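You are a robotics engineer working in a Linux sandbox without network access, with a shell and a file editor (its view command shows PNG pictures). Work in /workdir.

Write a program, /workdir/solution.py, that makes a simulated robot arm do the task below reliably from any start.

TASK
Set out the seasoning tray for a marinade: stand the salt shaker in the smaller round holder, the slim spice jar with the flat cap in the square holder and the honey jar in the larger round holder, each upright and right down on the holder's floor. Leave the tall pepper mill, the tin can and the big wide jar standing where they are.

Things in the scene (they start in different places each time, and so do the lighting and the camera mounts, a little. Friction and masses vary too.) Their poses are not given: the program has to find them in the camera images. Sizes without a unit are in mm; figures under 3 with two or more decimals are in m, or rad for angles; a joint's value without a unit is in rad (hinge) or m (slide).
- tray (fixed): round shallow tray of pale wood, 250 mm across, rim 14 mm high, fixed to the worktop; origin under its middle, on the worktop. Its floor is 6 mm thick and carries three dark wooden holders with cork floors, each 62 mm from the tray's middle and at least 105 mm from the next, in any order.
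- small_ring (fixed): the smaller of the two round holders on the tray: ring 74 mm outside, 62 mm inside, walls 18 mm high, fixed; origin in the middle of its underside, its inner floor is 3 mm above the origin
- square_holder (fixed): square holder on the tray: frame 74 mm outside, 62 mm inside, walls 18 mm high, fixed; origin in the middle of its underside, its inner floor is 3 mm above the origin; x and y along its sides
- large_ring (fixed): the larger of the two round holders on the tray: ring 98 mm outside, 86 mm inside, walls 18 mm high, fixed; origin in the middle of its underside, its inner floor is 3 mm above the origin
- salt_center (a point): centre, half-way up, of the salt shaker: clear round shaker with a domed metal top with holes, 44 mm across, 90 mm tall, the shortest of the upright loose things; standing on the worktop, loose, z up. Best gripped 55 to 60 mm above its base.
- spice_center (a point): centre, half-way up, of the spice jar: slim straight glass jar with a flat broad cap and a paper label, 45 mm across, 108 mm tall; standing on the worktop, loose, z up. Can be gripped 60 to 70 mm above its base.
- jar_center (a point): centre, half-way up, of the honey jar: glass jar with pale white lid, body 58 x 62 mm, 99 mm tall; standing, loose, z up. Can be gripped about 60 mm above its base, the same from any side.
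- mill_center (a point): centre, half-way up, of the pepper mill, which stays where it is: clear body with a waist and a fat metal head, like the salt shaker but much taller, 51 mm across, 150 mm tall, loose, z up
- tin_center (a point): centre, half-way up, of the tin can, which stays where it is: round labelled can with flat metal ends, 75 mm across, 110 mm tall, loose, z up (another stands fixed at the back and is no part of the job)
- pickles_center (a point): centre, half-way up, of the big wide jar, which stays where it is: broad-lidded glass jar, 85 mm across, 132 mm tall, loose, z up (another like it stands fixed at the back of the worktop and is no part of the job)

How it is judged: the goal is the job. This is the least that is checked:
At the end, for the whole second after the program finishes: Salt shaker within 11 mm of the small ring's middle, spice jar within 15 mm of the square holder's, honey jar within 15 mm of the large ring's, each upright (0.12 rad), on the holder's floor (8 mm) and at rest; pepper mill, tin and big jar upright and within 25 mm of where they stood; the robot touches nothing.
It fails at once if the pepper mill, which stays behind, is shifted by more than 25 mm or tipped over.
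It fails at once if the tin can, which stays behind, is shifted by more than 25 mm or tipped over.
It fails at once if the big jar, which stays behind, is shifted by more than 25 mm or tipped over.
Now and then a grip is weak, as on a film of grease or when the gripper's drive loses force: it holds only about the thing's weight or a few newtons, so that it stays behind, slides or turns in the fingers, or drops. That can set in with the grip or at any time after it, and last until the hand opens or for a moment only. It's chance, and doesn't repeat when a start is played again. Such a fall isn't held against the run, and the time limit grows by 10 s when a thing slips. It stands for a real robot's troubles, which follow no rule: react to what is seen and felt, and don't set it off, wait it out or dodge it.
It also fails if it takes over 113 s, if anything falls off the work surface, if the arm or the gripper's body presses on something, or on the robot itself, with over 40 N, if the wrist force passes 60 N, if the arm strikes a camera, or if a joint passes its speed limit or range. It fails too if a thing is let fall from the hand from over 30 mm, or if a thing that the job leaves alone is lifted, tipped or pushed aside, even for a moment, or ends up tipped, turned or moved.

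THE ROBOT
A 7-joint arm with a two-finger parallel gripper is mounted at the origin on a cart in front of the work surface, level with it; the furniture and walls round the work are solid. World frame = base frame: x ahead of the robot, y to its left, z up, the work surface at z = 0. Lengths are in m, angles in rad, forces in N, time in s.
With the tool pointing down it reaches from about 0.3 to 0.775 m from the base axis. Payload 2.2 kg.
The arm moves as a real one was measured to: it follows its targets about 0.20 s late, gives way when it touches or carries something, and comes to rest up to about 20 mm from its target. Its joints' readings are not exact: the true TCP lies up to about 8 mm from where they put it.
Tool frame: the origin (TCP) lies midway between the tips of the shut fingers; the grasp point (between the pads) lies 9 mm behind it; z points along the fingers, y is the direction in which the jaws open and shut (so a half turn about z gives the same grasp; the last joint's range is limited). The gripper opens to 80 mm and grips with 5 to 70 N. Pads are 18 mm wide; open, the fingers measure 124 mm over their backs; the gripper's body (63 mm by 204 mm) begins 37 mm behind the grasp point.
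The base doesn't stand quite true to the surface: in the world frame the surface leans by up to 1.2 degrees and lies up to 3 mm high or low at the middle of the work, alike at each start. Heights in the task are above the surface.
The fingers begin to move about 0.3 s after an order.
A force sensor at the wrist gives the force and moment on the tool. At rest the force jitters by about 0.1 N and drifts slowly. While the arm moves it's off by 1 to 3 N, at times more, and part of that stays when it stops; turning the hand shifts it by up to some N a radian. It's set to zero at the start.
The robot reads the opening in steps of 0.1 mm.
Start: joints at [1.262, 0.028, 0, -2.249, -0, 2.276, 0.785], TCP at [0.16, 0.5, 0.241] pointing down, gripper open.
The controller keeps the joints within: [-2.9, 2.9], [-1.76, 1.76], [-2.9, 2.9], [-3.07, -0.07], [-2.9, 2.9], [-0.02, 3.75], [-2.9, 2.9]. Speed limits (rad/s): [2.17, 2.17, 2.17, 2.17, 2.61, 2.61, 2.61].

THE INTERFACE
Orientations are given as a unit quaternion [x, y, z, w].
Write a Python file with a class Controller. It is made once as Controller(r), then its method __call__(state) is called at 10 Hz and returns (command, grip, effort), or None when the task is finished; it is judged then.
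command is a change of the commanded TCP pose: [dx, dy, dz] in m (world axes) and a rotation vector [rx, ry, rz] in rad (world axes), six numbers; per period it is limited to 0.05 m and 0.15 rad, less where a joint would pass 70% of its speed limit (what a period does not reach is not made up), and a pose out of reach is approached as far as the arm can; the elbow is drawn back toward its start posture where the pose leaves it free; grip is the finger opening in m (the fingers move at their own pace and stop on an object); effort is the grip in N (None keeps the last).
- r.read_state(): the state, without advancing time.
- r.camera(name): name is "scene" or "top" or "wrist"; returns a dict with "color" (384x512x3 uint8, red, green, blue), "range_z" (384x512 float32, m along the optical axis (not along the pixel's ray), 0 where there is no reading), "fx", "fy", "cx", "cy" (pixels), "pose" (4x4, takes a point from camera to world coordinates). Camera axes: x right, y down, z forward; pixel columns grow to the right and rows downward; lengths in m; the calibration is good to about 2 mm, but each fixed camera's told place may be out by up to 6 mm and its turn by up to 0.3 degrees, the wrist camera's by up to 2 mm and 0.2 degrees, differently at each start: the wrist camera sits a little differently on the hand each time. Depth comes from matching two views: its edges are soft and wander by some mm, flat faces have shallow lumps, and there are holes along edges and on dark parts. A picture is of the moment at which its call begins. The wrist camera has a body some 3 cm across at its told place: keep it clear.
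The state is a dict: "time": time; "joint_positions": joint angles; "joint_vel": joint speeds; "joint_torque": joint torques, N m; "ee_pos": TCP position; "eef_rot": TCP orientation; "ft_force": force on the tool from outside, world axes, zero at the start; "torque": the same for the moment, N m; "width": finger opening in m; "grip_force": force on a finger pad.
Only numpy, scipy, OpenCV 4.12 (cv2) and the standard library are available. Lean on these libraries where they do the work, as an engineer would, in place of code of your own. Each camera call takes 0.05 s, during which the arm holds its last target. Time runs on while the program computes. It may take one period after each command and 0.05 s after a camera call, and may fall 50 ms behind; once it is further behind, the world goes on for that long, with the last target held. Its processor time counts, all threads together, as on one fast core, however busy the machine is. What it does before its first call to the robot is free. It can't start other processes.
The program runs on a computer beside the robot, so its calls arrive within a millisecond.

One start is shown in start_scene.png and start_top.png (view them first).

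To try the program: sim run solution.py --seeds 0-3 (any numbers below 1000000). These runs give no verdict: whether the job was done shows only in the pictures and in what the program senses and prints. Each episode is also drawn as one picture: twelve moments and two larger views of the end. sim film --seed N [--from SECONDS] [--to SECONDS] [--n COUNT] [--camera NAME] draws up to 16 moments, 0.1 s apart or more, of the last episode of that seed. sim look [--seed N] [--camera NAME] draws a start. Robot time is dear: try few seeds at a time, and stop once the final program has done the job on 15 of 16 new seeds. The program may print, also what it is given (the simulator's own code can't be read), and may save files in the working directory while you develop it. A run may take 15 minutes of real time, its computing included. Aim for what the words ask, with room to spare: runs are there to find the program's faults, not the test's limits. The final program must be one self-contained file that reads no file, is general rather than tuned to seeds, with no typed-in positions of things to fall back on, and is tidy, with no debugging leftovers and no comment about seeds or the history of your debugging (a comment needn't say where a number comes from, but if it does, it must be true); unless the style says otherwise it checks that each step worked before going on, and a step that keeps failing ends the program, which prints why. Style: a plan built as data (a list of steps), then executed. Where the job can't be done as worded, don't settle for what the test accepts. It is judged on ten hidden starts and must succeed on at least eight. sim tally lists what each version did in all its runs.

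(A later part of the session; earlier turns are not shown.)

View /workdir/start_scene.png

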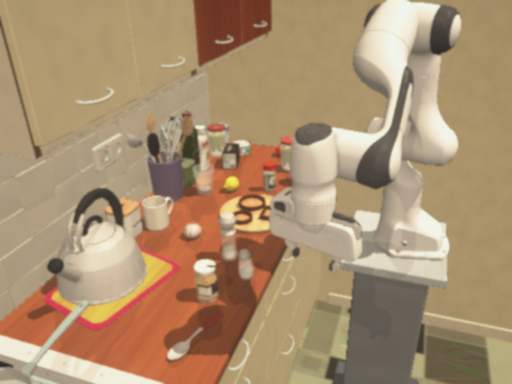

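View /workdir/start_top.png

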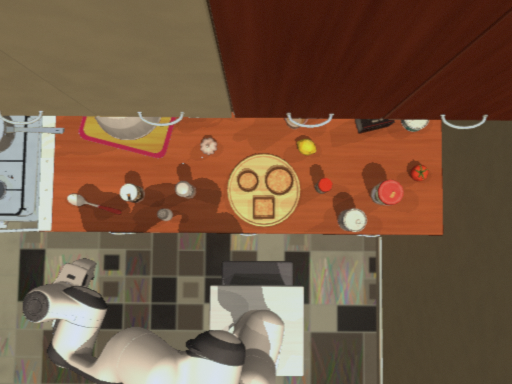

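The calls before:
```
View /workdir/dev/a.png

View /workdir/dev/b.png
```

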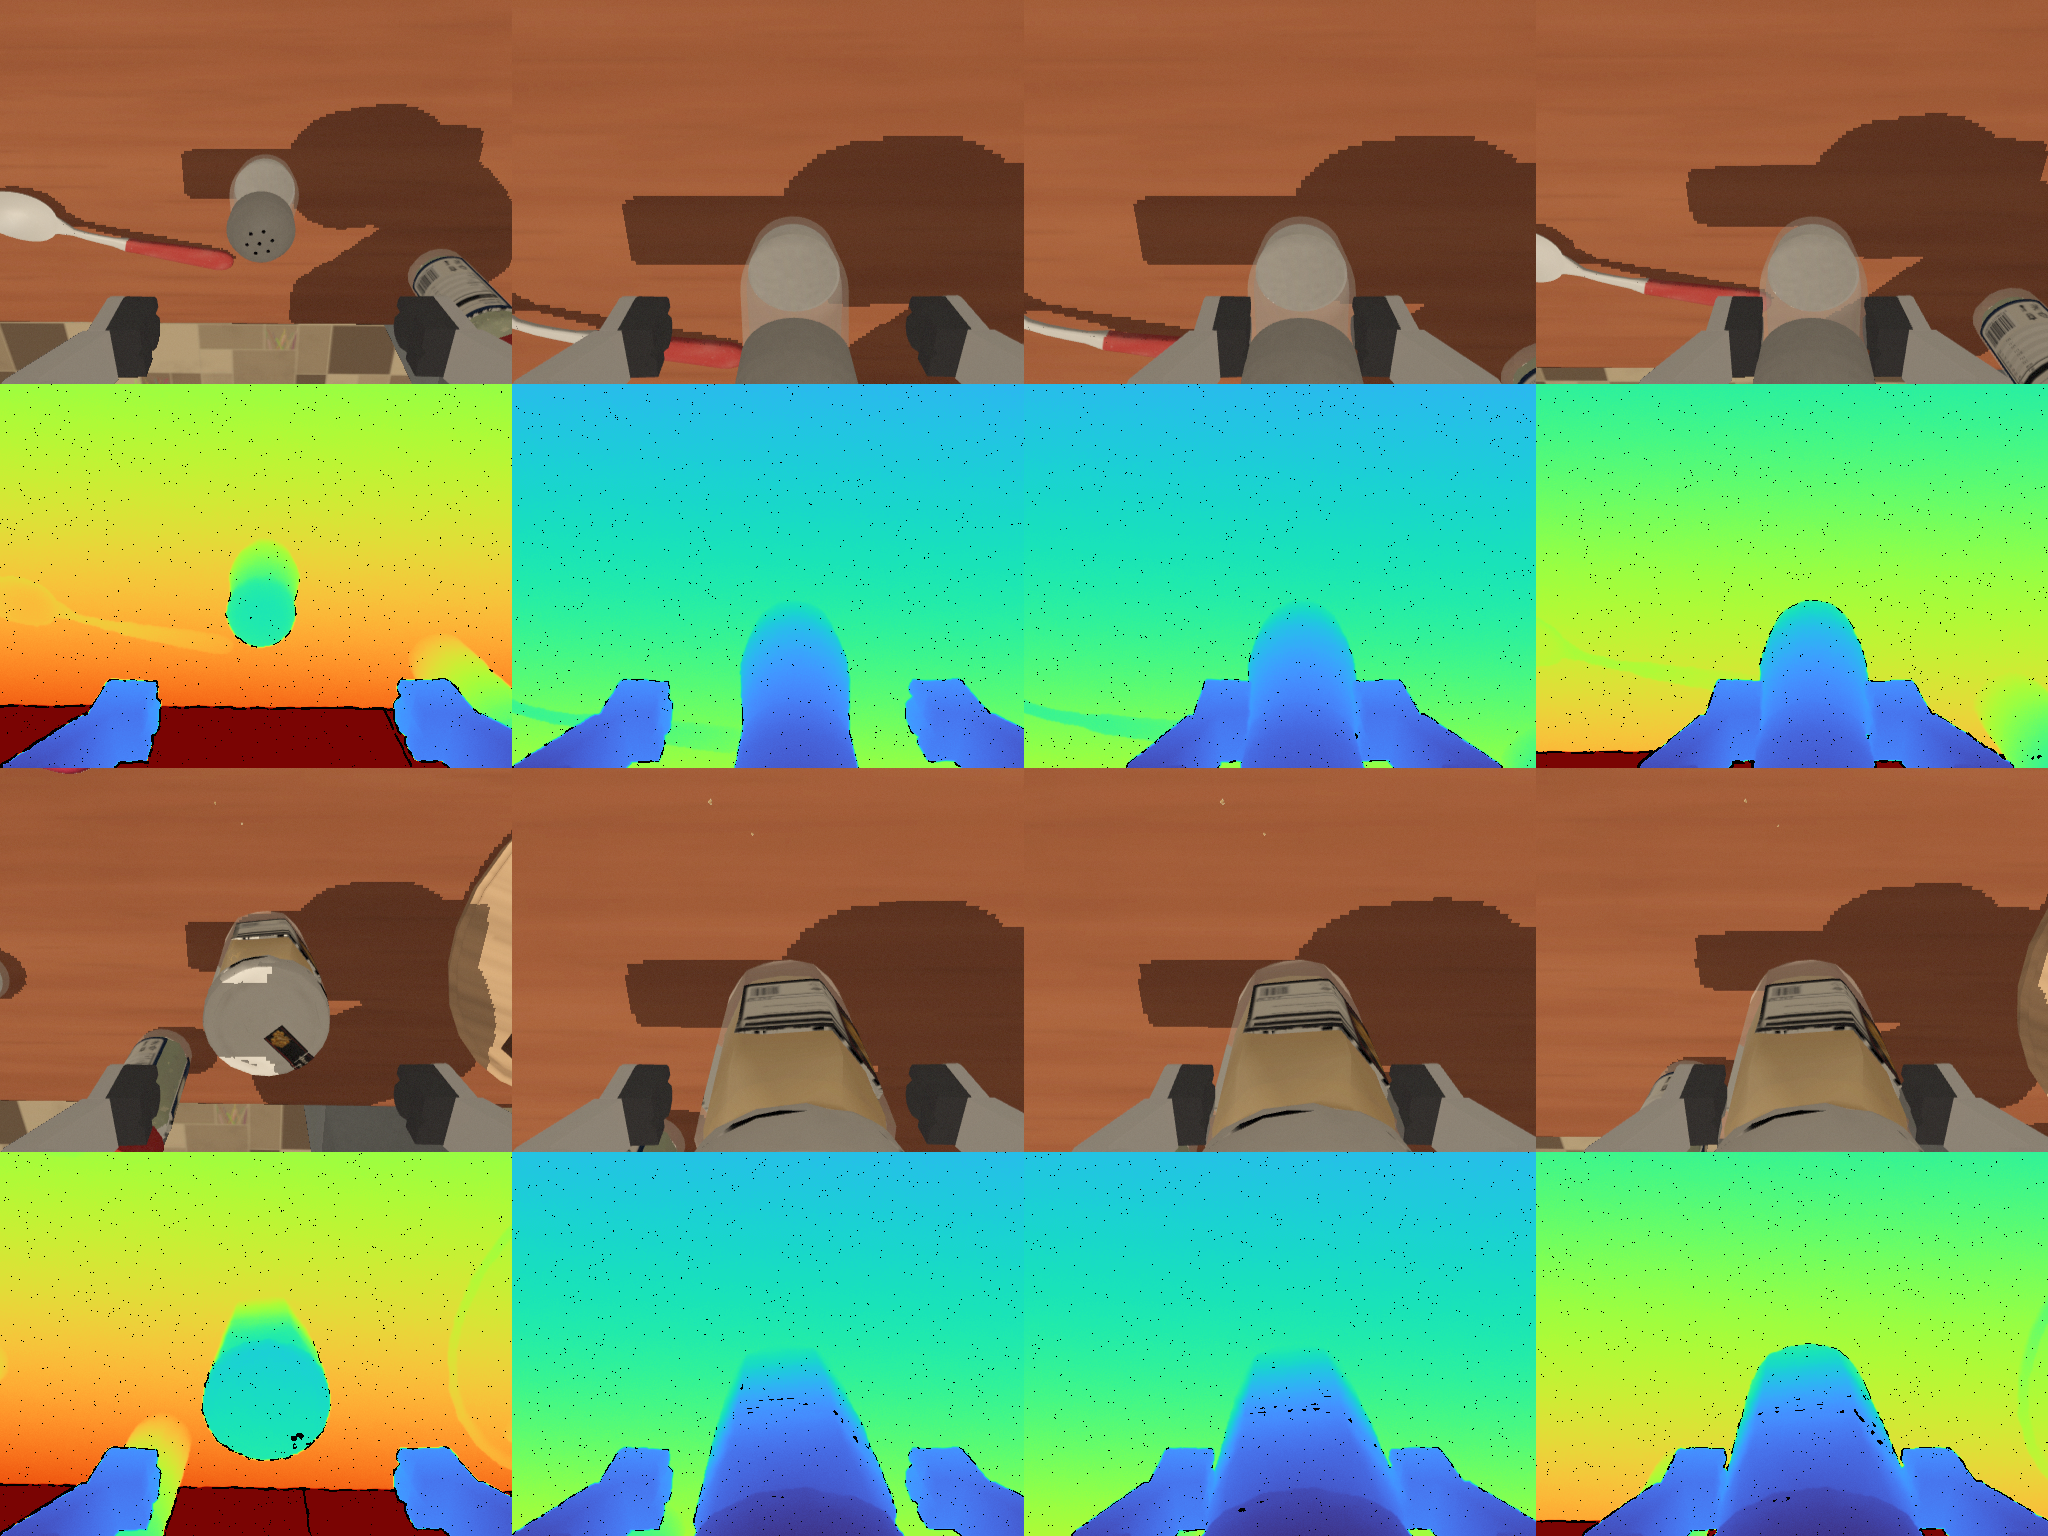

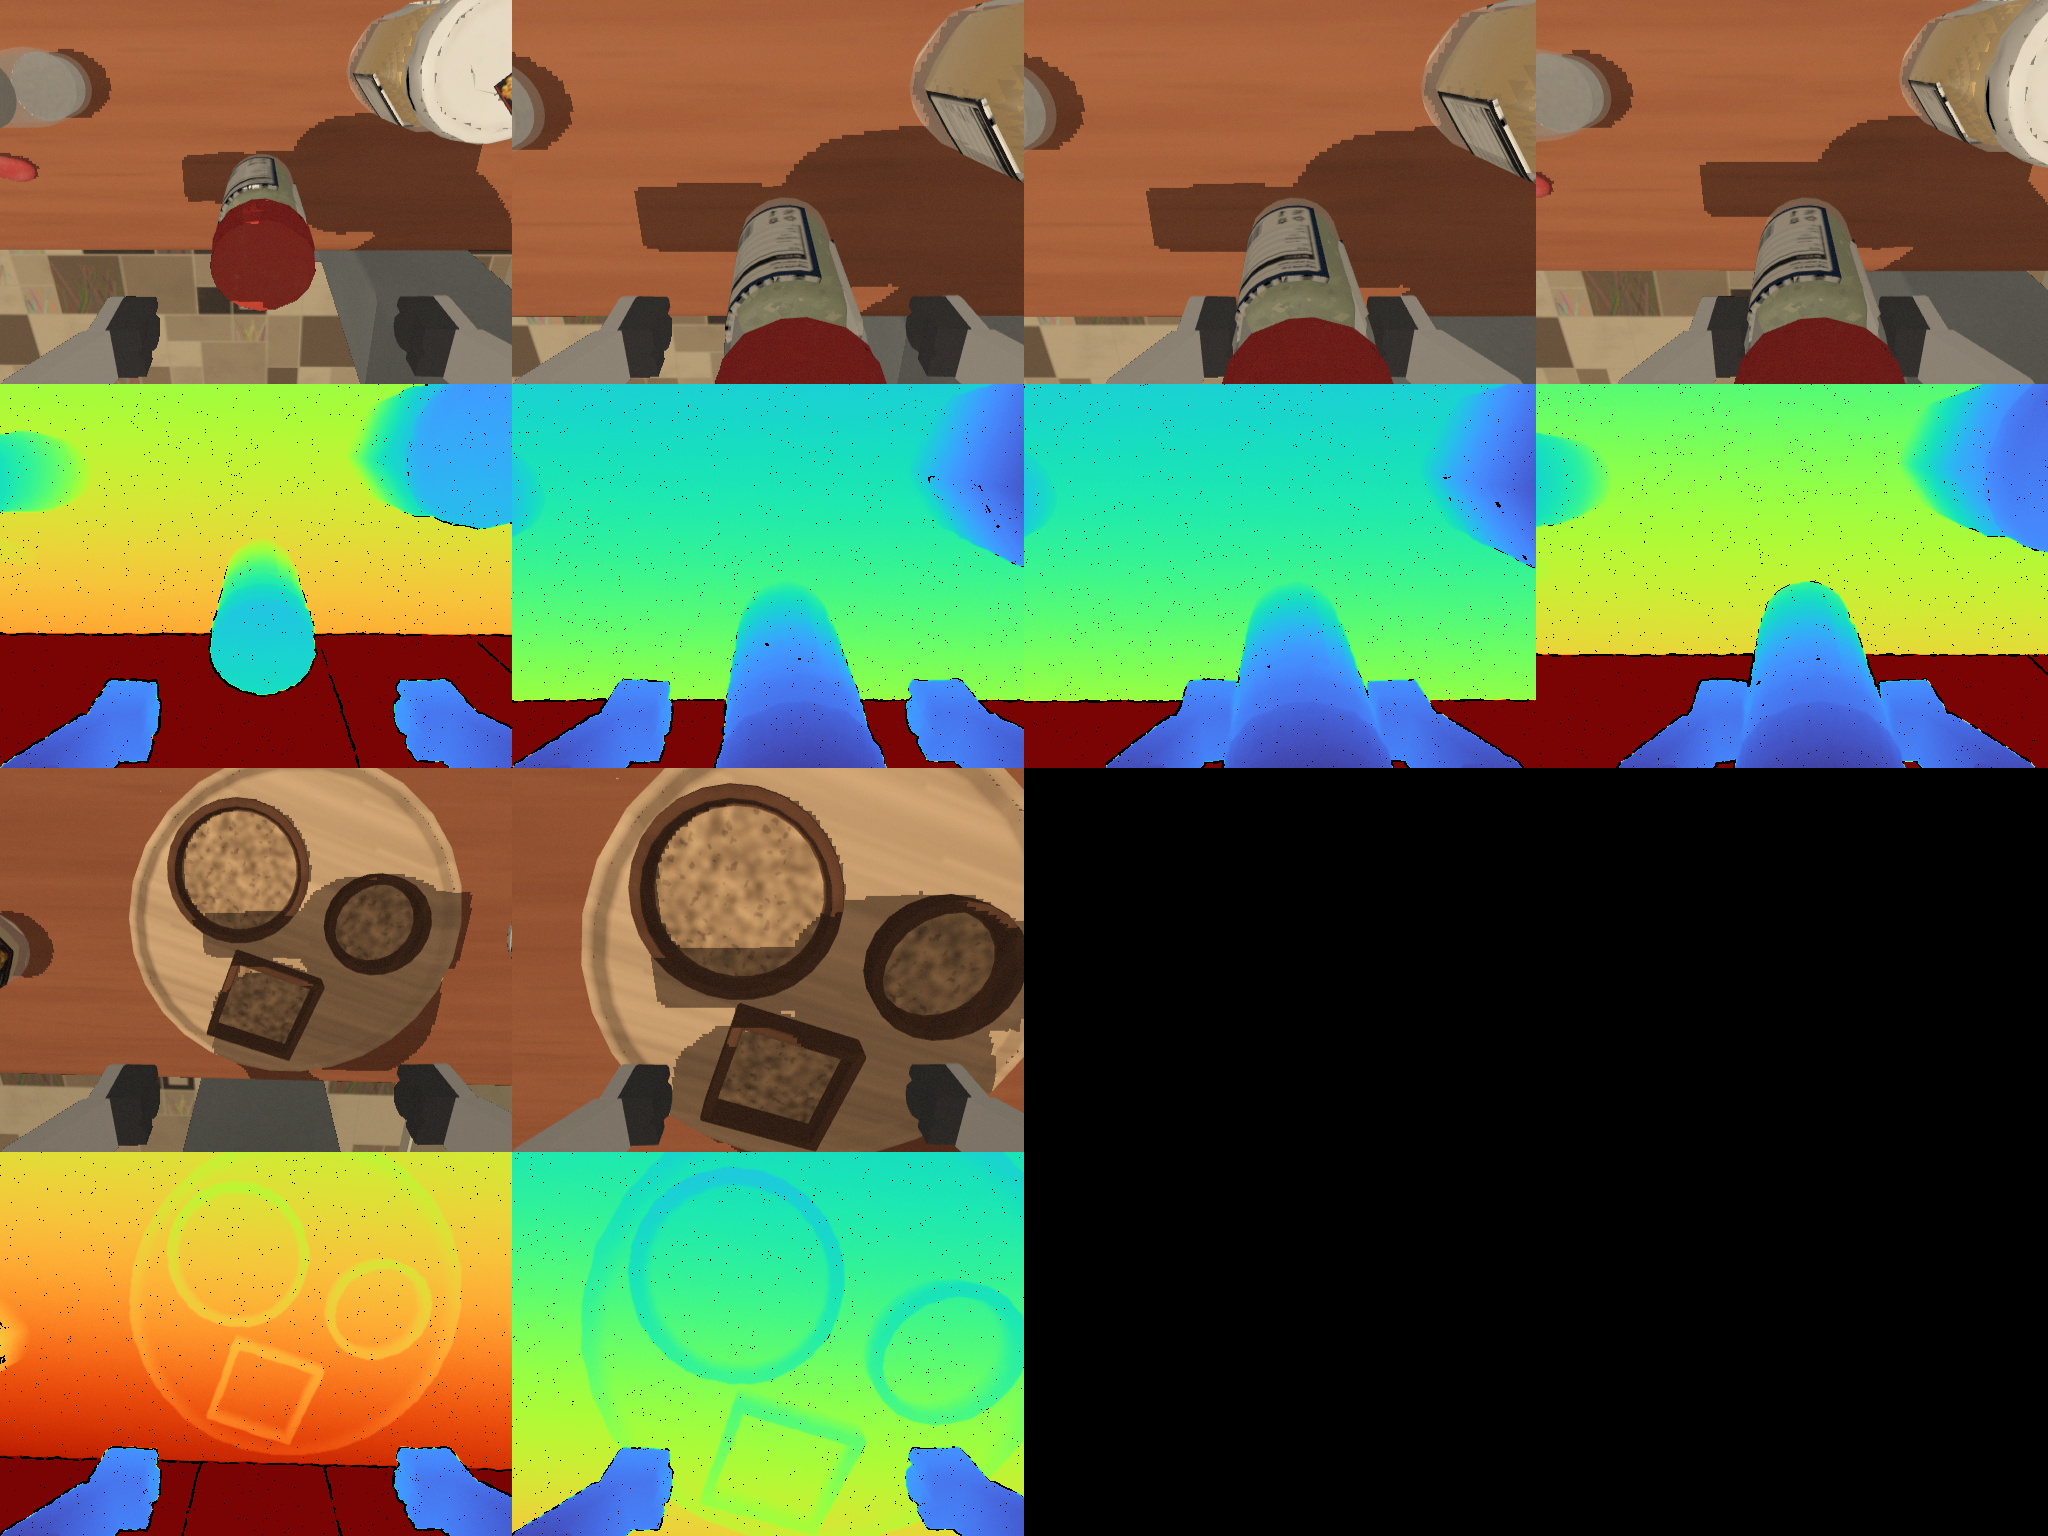

